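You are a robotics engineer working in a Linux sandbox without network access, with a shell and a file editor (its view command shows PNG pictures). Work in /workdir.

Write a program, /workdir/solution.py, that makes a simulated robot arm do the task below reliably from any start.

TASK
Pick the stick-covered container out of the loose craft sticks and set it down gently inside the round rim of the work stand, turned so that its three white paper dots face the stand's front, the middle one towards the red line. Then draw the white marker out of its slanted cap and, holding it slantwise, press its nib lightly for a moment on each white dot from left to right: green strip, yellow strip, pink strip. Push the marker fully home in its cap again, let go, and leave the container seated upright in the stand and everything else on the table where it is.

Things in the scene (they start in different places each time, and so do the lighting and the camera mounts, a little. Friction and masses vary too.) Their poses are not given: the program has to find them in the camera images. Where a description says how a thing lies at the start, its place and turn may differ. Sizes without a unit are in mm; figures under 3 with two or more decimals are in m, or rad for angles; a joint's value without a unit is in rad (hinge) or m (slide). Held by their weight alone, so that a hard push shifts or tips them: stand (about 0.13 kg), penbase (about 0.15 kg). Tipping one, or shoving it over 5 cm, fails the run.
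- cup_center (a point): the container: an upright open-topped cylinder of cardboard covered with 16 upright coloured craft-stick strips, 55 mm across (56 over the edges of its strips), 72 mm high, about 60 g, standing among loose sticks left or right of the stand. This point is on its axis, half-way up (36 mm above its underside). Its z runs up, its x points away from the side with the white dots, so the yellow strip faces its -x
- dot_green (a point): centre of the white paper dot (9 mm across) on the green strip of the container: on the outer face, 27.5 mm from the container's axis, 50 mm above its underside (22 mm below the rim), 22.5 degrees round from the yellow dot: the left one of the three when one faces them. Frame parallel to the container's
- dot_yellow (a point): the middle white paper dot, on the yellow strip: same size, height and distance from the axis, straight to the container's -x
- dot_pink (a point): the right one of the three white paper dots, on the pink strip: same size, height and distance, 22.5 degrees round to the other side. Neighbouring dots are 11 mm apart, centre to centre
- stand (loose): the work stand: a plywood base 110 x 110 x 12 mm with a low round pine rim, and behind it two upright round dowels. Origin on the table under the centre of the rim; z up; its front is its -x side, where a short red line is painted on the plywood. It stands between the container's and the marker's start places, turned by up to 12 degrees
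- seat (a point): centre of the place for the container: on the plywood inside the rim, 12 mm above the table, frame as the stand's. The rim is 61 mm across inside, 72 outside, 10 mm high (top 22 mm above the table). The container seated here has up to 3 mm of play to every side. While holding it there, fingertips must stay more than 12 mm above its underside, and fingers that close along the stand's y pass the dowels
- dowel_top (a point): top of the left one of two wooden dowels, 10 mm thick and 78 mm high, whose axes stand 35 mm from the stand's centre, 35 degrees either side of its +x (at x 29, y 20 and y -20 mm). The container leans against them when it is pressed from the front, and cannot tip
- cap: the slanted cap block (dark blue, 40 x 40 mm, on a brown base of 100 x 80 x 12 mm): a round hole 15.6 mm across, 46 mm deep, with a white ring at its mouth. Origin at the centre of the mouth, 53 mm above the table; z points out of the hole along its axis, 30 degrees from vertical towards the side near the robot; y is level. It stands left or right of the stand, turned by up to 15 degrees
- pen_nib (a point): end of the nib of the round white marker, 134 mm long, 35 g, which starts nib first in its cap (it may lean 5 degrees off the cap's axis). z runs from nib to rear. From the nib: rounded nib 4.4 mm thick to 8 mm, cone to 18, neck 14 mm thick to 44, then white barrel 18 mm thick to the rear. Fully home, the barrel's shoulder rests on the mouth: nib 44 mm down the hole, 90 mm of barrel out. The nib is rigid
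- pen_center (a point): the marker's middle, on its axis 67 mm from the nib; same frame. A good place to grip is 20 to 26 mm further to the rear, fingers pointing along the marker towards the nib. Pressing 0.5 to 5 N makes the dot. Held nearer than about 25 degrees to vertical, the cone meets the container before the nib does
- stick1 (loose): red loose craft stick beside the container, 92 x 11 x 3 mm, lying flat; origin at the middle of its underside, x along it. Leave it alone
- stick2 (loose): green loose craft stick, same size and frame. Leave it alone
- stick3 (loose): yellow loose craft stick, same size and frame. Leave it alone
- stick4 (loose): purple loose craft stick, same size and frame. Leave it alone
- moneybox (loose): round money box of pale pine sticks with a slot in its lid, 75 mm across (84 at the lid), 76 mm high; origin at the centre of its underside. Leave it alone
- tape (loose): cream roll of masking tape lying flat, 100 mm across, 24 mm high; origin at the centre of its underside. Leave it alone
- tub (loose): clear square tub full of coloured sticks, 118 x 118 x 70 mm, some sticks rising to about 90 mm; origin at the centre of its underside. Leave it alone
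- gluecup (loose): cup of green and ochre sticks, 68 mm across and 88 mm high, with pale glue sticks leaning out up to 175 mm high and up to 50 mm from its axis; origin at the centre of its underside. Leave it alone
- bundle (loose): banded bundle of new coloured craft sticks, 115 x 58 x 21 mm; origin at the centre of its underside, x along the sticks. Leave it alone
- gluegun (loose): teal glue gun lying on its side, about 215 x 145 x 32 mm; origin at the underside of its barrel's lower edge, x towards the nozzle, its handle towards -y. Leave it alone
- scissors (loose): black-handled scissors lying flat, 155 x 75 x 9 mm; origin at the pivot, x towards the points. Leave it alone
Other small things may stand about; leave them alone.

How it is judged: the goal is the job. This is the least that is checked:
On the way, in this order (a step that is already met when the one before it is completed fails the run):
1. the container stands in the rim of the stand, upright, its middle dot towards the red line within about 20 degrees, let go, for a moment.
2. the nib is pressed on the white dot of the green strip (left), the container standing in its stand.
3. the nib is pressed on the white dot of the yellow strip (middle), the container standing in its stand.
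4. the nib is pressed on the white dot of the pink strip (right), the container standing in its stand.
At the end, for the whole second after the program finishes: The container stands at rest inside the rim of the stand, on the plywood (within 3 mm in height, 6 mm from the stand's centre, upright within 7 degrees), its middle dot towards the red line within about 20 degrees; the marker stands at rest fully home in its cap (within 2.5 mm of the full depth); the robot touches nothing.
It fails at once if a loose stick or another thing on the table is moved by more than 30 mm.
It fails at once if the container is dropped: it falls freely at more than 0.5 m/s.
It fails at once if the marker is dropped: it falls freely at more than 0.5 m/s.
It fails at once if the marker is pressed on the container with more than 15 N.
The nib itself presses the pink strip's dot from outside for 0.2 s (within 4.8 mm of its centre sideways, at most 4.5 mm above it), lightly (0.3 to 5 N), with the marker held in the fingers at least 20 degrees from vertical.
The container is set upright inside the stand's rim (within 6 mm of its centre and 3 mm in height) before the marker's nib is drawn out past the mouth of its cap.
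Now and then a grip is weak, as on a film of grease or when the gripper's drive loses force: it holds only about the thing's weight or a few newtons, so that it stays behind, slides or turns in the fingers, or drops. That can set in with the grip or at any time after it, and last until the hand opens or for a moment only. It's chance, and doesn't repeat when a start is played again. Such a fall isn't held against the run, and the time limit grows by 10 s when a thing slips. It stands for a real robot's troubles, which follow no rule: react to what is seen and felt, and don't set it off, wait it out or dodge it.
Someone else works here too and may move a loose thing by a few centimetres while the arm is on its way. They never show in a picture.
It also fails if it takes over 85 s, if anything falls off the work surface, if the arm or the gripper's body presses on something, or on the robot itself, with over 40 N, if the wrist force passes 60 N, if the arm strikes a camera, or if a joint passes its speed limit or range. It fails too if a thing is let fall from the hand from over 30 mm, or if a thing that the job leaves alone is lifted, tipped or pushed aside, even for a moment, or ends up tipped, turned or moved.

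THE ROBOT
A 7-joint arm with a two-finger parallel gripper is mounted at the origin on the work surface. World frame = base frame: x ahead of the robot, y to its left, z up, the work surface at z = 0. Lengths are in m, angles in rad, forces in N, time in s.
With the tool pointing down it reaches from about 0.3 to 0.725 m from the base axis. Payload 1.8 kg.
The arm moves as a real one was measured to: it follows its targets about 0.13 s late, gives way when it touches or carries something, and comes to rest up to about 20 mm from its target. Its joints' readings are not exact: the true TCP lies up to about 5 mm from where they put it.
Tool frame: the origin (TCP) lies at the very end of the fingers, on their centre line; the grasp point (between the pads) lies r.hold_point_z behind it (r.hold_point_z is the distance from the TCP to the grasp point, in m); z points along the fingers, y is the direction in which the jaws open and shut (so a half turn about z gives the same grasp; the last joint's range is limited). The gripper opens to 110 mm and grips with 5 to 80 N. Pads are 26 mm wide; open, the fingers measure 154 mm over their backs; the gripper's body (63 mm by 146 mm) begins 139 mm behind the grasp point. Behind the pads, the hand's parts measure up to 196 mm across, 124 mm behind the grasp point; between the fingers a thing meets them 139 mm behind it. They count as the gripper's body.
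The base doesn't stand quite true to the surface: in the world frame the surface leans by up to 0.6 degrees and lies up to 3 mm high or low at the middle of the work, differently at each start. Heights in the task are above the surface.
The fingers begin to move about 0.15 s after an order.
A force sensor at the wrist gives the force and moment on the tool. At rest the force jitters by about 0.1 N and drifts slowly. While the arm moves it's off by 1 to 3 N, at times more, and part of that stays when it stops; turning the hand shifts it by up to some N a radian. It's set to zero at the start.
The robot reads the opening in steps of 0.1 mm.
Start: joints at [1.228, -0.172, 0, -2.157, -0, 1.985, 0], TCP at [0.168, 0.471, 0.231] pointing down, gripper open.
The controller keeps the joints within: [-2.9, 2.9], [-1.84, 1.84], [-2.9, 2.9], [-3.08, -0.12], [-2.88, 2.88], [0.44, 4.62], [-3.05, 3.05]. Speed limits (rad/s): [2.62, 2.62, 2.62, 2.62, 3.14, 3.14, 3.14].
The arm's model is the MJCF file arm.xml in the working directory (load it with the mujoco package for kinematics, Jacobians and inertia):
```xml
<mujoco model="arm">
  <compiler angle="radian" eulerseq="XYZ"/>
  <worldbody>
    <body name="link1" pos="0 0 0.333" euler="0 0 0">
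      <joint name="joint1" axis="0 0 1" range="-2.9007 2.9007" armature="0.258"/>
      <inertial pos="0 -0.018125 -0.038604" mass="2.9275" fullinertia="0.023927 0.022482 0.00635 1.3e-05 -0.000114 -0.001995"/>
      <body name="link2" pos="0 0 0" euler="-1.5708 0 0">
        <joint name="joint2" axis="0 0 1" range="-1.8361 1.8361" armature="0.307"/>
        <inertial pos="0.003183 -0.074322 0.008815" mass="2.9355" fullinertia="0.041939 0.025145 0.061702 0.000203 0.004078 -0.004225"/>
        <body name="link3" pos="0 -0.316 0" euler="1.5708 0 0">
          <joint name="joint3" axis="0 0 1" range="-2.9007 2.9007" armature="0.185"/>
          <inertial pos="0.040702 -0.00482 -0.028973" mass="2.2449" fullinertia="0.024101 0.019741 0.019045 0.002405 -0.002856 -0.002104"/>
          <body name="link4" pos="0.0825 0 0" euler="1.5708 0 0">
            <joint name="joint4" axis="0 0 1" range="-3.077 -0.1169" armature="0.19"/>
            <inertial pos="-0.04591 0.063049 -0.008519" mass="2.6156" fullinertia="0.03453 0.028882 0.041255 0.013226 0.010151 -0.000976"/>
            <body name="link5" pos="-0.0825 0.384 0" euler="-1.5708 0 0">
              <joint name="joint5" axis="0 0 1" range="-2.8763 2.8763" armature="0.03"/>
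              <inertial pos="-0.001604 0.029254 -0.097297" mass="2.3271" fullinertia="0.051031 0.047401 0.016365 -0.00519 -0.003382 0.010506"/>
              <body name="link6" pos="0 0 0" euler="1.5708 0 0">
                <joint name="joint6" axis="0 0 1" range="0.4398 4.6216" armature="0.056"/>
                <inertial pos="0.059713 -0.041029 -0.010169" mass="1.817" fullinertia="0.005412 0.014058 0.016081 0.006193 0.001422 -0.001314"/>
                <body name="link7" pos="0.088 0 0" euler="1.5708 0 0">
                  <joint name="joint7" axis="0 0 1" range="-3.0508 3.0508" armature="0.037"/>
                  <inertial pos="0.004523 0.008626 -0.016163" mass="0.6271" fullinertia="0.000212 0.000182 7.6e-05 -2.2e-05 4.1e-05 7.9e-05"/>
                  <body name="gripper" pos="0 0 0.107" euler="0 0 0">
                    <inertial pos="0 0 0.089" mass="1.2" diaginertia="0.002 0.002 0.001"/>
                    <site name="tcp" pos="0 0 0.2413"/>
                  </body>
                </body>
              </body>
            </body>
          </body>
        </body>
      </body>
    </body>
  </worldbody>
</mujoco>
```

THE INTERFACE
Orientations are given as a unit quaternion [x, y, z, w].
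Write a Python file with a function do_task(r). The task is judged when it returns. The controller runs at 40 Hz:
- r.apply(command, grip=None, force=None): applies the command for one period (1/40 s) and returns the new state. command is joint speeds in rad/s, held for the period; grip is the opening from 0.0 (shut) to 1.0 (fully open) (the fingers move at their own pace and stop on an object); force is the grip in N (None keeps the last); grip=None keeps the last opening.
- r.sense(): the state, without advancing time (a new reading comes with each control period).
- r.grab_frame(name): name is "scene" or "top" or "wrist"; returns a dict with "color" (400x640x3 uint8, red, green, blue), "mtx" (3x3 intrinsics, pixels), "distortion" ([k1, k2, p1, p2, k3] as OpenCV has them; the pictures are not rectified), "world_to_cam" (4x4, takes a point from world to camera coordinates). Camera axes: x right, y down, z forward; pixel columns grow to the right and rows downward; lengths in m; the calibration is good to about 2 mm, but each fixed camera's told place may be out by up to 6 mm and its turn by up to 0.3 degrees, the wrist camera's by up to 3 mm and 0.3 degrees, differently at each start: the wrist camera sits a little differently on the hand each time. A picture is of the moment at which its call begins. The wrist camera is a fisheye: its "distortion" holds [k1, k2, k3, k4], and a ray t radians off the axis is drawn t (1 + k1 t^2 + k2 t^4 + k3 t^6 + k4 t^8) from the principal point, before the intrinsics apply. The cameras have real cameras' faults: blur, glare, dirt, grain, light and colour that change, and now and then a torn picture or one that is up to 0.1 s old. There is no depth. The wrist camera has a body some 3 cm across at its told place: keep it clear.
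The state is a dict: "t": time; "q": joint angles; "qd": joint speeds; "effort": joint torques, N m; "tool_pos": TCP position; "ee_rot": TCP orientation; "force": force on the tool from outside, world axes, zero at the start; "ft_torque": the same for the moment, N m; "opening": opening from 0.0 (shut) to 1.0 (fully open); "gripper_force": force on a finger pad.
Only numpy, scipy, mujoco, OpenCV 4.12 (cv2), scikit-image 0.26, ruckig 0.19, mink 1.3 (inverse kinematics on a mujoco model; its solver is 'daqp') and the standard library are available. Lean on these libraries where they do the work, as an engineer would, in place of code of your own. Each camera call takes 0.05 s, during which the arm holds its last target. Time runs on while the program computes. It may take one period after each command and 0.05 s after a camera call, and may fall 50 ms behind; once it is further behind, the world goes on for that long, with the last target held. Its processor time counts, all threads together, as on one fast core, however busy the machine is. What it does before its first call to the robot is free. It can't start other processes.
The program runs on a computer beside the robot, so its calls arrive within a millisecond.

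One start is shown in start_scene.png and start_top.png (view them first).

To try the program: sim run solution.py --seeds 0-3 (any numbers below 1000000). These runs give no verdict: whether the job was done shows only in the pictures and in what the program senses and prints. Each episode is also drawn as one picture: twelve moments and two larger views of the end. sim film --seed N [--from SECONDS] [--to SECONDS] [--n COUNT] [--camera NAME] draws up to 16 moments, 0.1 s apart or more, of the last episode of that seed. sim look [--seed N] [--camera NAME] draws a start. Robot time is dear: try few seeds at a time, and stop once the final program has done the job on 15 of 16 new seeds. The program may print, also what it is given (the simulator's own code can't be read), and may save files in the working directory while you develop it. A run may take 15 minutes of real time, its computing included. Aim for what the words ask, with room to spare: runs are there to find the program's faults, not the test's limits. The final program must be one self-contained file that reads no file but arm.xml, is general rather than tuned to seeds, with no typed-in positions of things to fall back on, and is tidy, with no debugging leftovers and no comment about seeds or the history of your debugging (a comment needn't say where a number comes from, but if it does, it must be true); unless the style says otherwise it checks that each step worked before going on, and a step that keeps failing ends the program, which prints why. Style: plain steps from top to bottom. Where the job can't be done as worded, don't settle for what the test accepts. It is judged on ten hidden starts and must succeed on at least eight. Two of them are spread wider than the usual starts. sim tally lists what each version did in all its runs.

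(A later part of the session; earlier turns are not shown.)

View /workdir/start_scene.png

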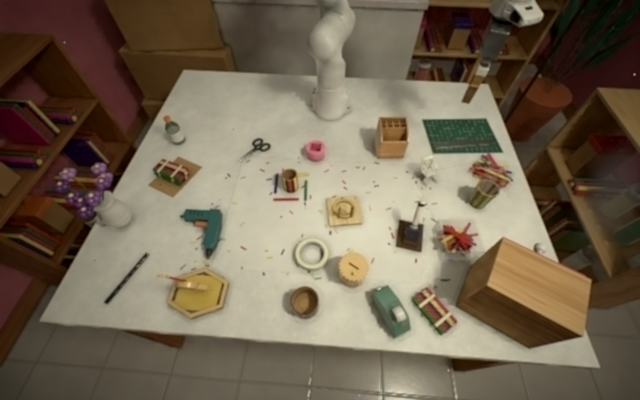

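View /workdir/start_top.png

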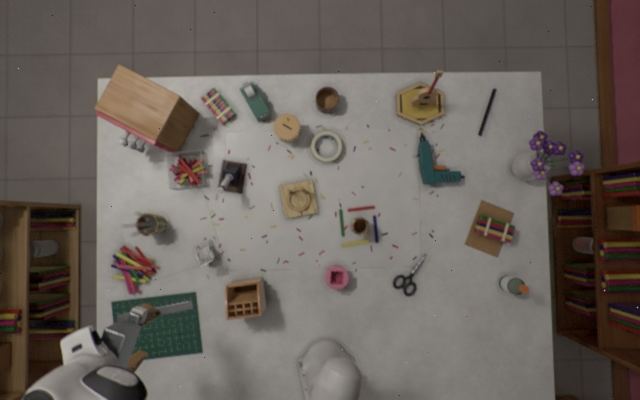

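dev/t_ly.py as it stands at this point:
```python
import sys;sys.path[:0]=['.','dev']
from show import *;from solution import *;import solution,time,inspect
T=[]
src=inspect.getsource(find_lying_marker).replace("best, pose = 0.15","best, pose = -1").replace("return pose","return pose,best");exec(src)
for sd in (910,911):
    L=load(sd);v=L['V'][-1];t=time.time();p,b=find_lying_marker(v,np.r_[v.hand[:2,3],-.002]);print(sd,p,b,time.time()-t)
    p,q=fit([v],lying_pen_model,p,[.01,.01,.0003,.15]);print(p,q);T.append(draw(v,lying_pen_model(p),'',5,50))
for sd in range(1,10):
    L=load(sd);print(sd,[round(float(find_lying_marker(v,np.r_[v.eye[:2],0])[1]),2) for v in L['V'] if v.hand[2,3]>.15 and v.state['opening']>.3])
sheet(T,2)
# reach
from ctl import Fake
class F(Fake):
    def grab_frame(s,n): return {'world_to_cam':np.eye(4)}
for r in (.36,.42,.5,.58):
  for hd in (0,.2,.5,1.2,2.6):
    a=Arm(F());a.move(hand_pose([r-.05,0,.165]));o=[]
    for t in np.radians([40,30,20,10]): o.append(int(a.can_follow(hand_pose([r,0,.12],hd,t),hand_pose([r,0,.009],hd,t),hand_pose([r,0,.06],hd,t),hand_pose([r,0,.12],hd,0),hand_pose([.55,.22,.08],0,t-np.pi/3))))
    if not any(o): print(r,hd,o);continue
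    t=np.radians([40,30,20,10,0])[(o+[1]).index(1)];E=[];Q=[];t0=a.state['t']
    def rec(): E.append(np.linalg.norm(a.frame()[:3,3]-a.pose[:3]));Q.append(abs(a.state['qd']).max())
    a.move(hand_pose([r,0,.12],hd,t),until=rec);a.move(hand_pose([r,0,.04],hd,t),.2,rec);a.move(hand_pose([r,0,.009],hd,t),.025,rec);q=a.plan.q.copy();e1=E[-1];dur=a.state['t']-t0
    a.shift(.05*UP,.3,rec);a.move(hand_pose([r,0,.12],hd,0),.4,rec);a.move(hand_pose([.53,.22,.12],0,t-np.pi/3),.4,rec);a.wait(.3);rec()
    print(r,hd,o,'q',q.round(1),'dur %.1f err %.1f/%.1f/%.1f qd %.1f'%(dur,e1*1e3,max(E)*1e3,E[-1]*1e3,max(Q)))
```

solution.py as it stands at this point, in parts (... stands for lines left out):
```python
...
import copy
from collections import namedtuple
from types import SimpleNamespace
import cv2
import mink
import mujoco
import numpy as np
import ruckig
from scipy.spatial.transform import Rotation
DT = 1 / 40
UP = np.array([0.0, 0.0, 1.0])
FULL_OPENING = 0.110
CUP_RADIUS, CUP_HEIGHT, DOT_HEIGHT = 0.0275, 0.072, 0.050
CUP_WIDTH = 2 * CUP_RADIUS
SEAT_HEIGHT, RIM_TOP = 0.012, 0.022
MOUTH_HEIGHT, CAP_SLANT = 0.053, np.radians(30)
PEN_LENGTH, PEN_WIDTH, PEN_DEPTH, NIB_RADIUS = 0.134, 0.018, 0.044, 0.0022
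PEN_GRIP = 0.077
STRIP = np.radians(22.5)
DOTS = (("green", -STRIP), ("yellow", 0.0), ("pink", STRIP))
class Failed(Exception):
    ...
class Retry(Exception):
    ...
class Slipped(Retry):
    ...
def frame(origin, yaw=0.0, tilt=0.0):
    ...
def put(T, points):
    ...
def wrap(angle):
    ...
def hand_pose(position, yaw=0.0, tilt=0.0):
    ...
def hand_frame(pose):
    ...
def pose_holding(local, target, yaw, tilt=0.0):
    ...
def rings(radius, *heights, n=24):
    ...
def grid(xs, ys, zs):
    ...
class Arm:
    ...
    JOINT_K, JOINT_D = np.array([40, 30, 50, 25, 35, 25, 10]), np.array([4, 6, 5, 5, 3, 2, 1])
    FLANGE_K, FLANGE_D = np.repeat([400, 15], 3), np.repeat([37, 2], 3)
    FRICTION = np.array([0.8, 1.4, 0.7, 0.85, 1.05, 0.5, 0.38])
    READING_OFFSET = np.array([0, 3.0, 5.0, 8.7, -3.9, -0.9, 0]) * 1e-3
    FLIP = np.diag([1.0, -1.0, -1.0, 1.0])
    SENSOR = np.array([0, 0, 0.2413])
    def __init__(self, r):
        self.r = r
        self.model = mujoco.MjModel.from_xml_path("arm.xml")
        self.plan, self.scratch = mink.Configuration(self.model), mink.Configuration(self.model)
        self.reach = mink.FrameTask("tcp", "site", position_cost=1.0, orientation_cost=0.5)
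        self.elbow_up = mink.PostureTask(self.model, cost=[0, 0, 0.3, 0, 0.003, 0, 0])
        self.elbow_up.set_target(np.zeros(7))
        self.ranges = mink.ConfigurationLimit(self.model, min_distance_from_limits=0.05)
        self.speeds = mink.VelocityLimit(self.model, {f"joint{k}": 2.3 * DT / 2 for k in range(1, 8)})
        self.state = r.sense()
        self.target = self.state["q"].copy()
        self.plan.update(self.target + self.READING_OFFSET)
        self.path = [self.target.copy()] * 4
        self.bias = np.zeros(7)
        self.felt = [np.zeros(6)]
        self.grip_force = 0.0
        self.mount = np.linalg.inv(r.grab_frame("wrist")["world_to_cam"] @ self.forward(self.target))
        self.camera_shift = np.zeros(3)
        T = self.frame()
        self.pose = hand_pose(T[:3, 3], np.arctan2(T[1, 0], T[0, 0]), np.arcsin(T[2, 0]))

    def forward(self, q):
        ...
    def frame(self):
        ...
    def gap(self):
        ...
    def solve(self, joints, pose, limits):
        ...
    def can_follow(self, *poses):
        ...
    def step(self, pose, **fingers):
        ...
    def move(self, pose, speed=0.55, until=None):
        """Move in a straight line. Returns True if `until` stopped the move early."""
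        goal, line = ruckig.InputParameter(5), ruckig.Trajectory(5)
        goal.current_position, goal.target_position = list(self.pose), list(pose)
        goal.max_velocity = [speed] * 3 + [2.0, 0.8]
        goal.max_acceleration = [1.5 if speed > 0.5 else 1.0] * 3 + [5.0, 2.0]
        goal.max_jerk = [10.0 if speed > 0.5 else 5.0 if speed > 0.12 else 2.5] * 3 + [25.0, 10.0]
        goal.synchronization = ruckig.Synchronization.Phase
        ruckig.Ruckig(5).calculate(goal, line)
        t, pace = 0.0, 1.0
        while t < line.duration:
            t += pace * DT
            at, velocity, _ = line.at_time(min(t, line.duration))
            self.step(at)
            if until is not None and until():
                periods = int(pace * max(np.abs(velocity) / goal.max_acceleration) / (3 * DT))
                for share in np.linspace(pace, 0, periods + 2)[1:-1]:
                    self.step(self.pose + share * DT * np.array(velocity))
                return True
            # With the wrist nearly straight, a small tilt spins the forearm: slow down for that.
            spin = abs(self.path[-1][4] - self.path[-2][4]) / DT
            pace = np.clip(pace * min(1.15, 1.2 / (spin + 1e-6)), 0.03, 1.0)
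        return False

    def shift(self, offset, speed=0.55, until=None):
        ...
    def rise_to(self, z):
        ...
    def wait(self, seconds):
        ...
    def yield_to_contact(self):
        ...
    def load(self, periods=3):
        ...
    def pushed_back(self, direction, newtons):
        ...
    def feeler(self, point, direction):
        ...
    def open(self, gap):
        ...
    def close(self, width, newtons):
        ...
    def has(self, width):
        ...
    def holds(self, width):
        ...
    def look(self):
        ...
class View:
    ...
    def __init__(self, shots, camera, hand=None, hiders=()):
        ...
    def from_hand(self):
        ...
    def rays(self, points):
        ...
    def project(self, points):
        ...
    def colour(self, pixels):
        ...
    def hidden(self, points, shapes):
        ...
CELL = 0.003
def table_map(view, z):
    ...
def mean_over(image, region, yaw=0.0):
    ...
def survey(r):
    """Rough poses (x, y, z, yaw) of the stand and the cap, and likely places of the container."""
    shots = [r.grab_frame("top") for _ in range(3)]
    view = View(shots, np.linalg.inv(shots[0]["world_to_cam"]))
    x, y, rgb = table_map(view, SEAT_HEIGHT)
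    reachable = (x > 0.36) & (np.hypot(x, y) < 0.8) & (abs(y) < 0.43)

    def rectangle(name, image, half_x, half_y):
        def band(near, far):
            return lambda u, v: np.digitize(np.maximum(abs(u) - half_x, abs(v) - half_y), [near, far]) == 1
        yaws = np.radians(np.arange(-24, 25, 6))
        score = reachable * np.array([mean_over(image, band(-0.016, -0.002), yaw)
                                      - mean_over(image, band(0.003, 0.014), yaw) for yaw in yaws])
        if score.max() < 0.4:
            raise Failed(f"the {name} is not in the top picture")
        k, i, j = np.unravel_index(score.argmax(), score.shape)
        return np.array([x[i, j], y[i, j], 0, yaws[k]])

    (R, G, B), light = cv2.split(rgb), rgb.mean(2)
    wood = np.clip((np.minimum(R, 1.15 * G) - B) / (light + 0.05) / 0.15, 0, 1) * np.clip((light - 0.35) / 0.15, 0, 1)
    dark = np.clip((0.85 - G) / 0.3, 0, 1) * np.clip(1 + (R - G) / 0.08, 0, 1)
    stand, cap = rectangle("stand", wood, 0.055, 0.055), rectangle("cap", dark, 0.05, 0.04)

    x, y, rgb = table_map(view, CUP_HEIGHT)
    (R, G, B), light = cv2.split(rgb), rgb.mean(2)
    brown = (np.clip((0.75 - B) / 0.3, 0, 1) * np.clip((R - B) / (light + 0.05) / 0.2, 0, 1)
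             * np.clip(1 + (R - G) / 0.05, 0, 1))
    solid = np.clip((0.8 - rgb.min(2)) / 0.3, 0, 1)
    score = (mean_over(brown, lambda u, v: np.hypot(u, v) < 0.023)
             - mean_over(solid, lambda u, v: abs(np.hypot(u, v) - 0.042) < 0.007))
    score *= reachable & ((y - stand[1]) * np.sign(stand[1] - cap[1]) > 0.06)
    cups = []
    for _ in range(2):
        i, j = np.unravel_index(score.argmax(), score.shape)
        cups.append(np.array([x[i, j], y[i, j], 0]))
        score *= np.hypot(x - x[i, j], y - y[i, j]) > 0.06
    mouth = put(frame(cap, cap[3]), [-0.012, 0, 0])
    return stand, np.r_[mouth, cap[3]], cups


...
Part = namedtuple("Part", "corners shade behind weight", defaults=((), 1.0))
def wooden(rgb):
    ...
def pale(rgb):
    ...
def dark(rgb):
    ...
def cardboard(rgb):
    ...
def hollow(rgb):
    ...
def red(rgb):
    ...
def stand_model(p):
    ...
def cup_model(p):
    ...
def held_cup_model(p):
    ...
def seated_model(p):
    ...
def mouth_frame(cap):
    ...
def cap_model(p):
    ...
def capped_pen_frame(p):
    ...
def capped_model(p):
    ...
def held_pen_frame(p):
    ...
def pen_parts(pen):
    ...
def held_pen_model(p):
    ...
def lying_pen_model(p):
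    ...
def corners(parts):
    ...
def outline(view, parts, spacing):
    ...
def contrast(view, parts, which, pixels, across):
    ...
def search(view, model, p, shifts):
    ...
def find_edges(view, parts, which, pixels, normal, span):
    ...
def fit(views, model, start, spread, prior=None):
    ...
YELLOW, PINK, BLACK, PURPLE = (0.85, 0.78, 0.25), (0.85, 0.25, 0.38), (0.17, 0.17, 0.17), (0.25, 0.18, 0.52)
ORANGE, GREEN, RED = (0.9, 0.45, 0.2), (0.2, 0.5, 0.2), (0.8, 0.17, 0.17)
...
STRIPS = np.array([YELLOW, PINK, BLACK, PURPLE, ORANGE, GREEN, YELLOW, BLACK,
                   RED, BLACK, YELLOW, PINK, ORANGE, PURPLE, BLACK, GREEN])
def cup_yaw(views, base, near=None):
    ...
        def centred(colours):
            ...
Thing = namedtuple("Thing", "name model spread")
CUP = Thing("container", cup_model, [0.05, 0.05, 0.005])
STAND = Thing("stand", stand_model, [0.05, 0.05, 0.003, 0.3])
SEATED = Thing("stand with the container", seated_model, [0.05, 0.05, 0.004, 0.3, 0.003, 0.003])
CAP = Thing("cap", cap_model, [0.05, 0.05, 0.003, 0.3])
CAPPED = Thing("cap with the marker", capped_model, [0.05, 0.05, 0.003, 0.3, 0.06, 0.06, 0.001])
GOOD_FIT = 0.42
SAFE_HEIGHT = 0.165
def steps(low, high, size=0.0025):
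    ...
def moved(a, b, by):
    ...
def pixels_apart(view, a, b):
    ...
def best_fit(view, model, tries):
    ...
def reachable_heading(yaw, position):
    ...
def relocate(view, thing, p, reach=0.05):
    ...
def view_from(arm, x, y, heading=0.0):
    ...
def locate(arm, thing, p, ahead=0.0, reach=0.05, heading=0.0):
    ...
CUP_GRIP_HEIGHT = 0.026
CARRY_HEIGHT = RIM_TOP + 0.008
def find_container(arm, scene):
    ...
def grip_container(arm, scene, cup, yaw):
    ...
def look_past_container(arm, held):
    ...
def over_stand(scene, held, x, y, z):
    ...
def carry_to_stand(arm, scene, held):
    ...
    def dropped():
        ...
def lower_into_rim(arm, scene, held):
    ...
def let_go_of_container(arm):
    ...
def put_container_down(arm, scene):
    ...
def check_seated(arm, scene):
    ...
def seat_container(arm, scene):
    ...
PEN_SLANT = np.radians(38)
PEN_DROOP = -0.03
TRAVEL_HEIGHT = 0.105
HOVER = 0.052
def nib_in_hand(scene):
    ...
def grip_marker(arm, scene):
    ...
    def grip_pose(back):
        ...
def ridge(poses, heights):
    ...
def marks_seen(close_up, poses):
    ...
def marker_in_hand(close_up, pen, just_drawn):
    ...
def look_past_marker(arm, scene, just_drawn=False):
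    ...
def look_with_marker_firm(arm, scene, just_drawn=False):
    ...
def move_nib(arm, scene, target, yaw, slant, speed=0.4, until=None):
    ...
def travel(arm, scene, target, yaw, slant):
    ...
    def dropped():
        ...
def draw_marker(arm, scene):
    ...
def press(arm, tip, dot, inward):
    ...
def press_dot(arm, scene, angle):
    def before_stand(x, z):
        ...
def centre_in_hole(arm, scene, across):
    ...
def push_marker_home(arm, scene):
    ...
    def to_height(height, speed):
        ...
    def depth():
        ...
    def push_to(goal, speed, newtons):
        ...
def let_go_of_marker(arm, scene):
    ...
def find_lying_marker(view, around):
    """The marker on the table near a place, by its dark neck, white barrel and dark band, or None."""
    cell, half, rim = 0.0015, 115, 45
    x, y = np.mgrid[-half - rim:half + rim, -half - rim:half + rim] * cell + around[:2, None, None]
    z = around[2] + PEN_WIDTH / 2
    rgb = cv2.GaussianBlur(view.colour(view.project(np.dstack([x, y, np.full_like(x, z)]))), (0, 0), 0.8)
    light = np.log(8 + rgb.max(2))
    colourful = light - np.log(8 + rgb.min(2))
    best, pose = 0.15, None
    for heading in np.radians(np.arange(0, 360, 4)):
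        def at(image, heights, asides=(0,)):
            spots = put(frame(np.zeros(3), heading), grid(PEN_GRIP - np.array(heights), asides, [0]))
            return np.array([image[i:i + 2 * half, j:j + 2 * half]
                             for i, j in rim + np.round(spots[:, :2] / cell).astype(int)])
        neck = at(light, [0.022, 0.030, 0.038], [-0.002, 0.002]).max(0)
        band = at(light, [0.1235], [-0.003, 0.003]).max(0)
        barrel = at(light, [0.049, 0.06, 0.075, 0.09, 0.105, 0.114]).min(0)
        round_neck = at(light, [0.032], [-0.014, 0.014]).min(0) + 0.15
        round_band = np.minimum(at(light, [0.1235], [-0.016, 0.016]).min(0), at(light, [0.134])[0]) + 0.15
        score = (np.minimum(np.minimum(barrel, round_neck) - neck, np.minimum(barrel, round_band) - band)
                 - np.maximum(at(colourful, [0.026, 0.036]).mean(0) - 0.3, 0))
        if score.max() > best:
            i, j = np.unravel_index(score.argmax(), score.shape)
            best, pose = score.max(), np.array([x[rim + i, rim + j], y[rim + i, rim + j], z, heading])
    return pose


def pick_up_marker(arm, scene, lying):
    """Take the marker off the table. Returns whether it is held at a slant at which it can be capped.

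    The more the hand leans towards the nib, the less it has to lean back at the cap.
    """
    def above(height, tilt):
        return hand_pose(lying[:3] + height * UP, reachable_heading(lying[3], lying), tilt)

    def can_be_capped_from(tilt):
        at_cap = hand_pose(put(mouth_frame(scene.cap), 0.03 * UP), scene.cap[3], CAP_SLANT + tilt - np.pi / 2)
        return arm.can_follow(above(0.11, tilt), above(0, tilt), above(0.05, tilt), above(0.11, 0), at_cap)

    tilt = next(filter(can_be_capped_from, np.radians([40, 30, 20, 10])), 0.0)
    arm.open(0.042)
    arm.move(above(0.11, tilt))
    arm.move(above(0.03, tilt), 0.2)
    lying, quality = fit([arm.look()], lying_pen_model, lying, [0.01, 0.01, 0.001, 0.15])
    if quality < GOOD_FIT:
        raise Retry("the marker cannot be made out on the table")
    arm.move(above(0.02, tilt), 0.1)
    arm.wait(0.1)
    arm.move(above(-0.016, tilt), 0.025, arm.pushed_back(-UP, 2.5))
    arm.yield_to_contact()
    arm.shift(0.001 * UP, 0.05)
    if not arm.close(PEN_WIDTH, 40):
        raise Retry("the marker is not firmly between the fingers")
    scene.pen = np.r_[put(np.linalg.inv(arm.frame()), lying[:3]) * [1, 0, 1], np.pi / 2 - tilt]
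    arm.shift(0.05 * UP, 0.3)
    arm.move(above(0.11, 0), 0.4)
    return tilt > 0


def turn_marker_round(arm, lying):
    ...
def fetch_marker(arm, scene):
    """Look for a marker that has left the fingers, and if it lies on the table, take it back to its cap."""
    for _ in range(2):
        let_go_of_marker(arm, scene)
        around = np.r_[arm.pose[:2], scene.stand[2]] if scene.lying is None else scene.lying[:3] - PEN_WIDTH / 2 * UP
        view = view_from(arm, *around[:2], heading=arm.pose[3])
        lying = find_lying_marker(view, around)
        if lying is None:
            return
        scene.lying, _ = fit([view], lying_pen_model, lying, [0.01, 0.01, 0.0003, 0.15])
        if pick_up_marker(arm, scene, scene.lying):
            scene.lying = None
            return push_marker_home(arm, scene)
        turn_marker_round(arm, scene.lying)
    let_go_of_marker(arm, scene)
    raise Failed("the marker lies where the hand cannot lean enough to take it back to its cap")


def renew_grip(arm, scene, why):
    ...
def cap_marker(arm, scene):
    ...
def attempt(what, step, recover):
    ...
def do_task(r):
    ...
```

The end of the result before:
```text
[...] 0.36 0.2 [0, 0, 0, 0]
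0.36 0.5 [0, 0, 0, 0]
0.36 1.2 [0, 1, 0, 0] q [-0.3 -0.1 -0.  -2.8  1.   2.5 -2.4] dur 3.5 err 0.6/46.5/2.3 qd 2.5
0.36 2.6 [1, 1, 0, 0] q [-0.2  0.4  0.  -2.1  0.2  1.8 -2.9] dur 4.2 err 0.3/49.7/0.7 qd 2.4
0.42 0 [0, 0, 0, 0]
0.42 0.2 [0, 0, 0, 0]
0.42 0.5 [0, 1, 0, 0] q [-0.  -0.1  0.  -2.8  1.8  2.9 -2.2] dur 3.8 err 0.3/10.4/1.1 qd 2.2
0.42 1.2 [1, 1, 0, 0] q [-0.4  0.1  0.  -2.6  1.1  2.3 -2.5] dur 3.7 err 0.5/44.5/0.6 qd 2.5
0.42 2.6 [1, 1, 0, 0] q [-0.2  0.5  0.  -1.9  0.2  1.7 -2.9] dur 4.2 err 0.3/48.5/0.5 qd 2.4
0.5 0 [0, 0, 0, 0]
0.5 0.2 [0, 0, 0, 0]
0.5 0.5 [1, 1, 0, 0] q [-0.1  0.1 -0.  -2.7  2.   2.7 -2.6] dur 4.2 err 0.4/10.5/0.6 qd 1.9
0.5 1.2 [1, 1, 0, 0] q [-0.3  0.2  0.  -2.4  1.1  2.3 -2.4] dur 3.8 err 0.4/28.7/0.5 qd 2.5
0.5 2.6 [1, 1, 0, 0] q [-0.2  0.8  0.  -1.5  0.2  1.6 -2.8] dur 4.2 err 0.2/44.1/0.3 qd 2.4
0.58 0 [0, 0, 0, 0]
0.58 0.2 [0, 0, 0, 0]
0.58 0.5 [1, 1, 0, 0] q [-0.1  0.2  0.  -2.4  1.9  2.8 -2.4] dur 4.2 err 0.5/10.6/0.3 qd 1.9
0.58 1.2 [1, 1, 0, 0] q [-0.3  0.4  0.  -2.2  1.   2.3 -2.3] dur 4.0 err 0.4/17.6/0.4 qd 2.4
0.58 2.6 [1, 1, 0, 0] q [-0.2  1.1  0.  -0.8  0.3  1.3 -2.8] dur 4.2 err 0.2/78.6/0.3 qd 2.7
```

```bash
cd /workdir; python - <<'E'
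exec(open('dev/ed.py').read())
rep('''{f"joint{k}": 2.3 * DT / 2 for k in range(1, 8)}''','''{"joint5": 2.3 * DT / 2}''')
rep('''            # With the wrist nearly straight, a small tilt spins the forearm: slow down for that.
            spin = abs(self.path[-1][4] - self.path[-2][4]) / DT
            pace = np.clip(pace * min(1.15, 1.2 / (spin + 1e-6)), 0.03, 1.0)
''','''            # Slow down where a joint would race, as the forearm does with the wrist nearly straight.
            haste = (abs(self.path[-1] - self.path[-2]) / DT / self.EASY_SPEED).max()
            pace = np.clip(pace / max(haste, 0.87), 0.03, 1.0)
''')
rep("    FLIP = ","    EASY_SPEED = np.array([1.8, 1.8, 1.8, 1.8, 1.2, 1.8, 2.1])\n    FLIP = ")
rep("    best, pose = 0.15, None\n","    found = []\n")
between("        if score.max() > best","def pick_up_marker",'''        i, j = np.unravel_index(score.argmax(), score.shape)
        found.append((score.max(), [x[rim + i, rim + j], y[rim + i, rim + j], z, heading]))
    tries = [(start, [0.01, 0.01, 0.0003, 0.15]) for _, start in sorted(found, reverse=True)[:6]]
    pose, quality = best_fit(view, lying_pen_model, tries)
    return pose if quality > 0.62 else None


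''')
rep('''        view = view_from(arm, *around[:2], heading=arm.pose[3])
        lying = find_lying_marker(view, around)
        if lying is None:
            return
        scene.lying, _ = fit([view], lying_pen_model, lying, [0.01, 0.01, 0.0003, 0.15])
''','''        arm.open(0.1)
        scene.lying = find_lying_marker(view_from(arm, *around[:2], heading=arm.pose[3]), around)
        if scene.lying is None:
            return
''')
rep("np.radians([40, 30, 20, 10])","np.radians([40, 32, 24])")
save()
t=open('dev/t_ly.py').read()
t=t.replace('''.replace("best, pose = 0.15","best, pose = -1").replace("return pose","return pose,best")''','''.replace("return pose if quality > 0.62 else None","return pose,quality")''')
open('dev/t_ly.py','w').write(t)
E
python dev/t_ly.py | grep -v "0, 0, 0, 0"
```

```text
910 [ 0.3925 -0.0262  0.007   5.7803] 0.8484848484848485 0.23583221435546875
[ 0.3924 -0.0262  0.007   5.782 ] 0.7878787878787878
911 [ 0.7173 -0.1253  0.007   1.9806] 0.4 0.15711474418640137
[ 0.7142 -0.1262  0.007   2.0544] 0.38235294117647056
1 [0.52, 0.35, 0.44, 0.43, 0.71, 0.45]
2 [0.45, 0.86, 0.38, 0.58, 0.3, 0.47]
3 [0.62, 0.41, 0.4, 0.46, 0.41, 0.39]
4 [0.57, 0.61, 0.51, 0.44, 0.49, 0.49, 0.43]
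5 [0.65, 0.49, 0.44, 0.45, 0.4, 0.53]
6 [0.53, 0.44, 0.77, 0.37, 0.44, 0.5, 0.56, 0.61]
7 [0.44, 0.59, 0.44, 0.39, 0.38, 0.39, 0.38, 0.51, 0.4]
8 [0.53, 0.47, 0.41, 0.51, 0.52, 0.46]
9 [0.35, 0.71, 0.35, 0.62, 0.43, 0.44, 0.48]
0.36 1.2 [0, 1, 0, 0] q [-0.3 -0.1 -0.  -2.8  1.   2.5 -2.4] dur 3.8 err 0.6/11.0/0.9 qd 2.4
0.36 2.6 [1, 1, 0, 0] q [-0.2  0.4  0.  -2.1  0.2  1.8 -2.9] dur 4.4 err 0.3/5.8/0.6 qd 2.4
0.42 0.5 [0, 1, 0, 0] q [-0.  -0.1  0.  -2.8  1.8  2.9 -2.2] dur 3.8 err 0.3/10.4/0.6 qd 2.1
0.42 1.2 [1, 1, 0, 0] q [-0.4  0.1  0.  -2.6  1.1  2.3 -2.5] dur 4.0 err 0.6/10.9/0.9 qd 2.4
0.42 2.6 [1, 1, 0, 0] q [-0.2  0.5  0.  -1.9  0.2  1.7 -2.9] dur 4.4 err 0.2/5.6/0.5 qd 2.4
0.5 0.5 [1, 1, 0, 0] q [-0.1  0.1 -0.  -2.7  2.   2.7 -2.6] dur 4.2 err 0.4/10.5/0.6 qd 1.9
0.5 1.2 [1, 1, 0, 0] q [-0.3  0.2  0.  -2.4  1.1  2.3 -2.4] dur 4.0 err 0.5/10.5/0.7 qd 2.4
0.5 2.6 [1, 1, 0, 0] q [-0.2  0.8  0.  -1.5  0.2  1.6 -2.8] dur 4.4 err 0.1/5.5/0.1 qd 2.3
0.58 0.5 [1, 1, 0, 0] q [-0.1  0.2  0.  -2.4  1.9  2.8 -2.4] dur 4.2 err 0.5/10.6/0.3 qd 1.9
0.58 1.2 [1, 1, 0, 0] q [-0.3  0.4  0.  -2.2  1.   2.3 -2.3] dur 3.9 err 0.3/10.9/0.5 qd 2.4
0.58 2.6 [1, 1, 0, 0] q [-0.2  1.1  0.  -0.8  0.3  1.3 -2.8] dur 4.5 err 0.3/5.7/0.3 qd 2.3
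```

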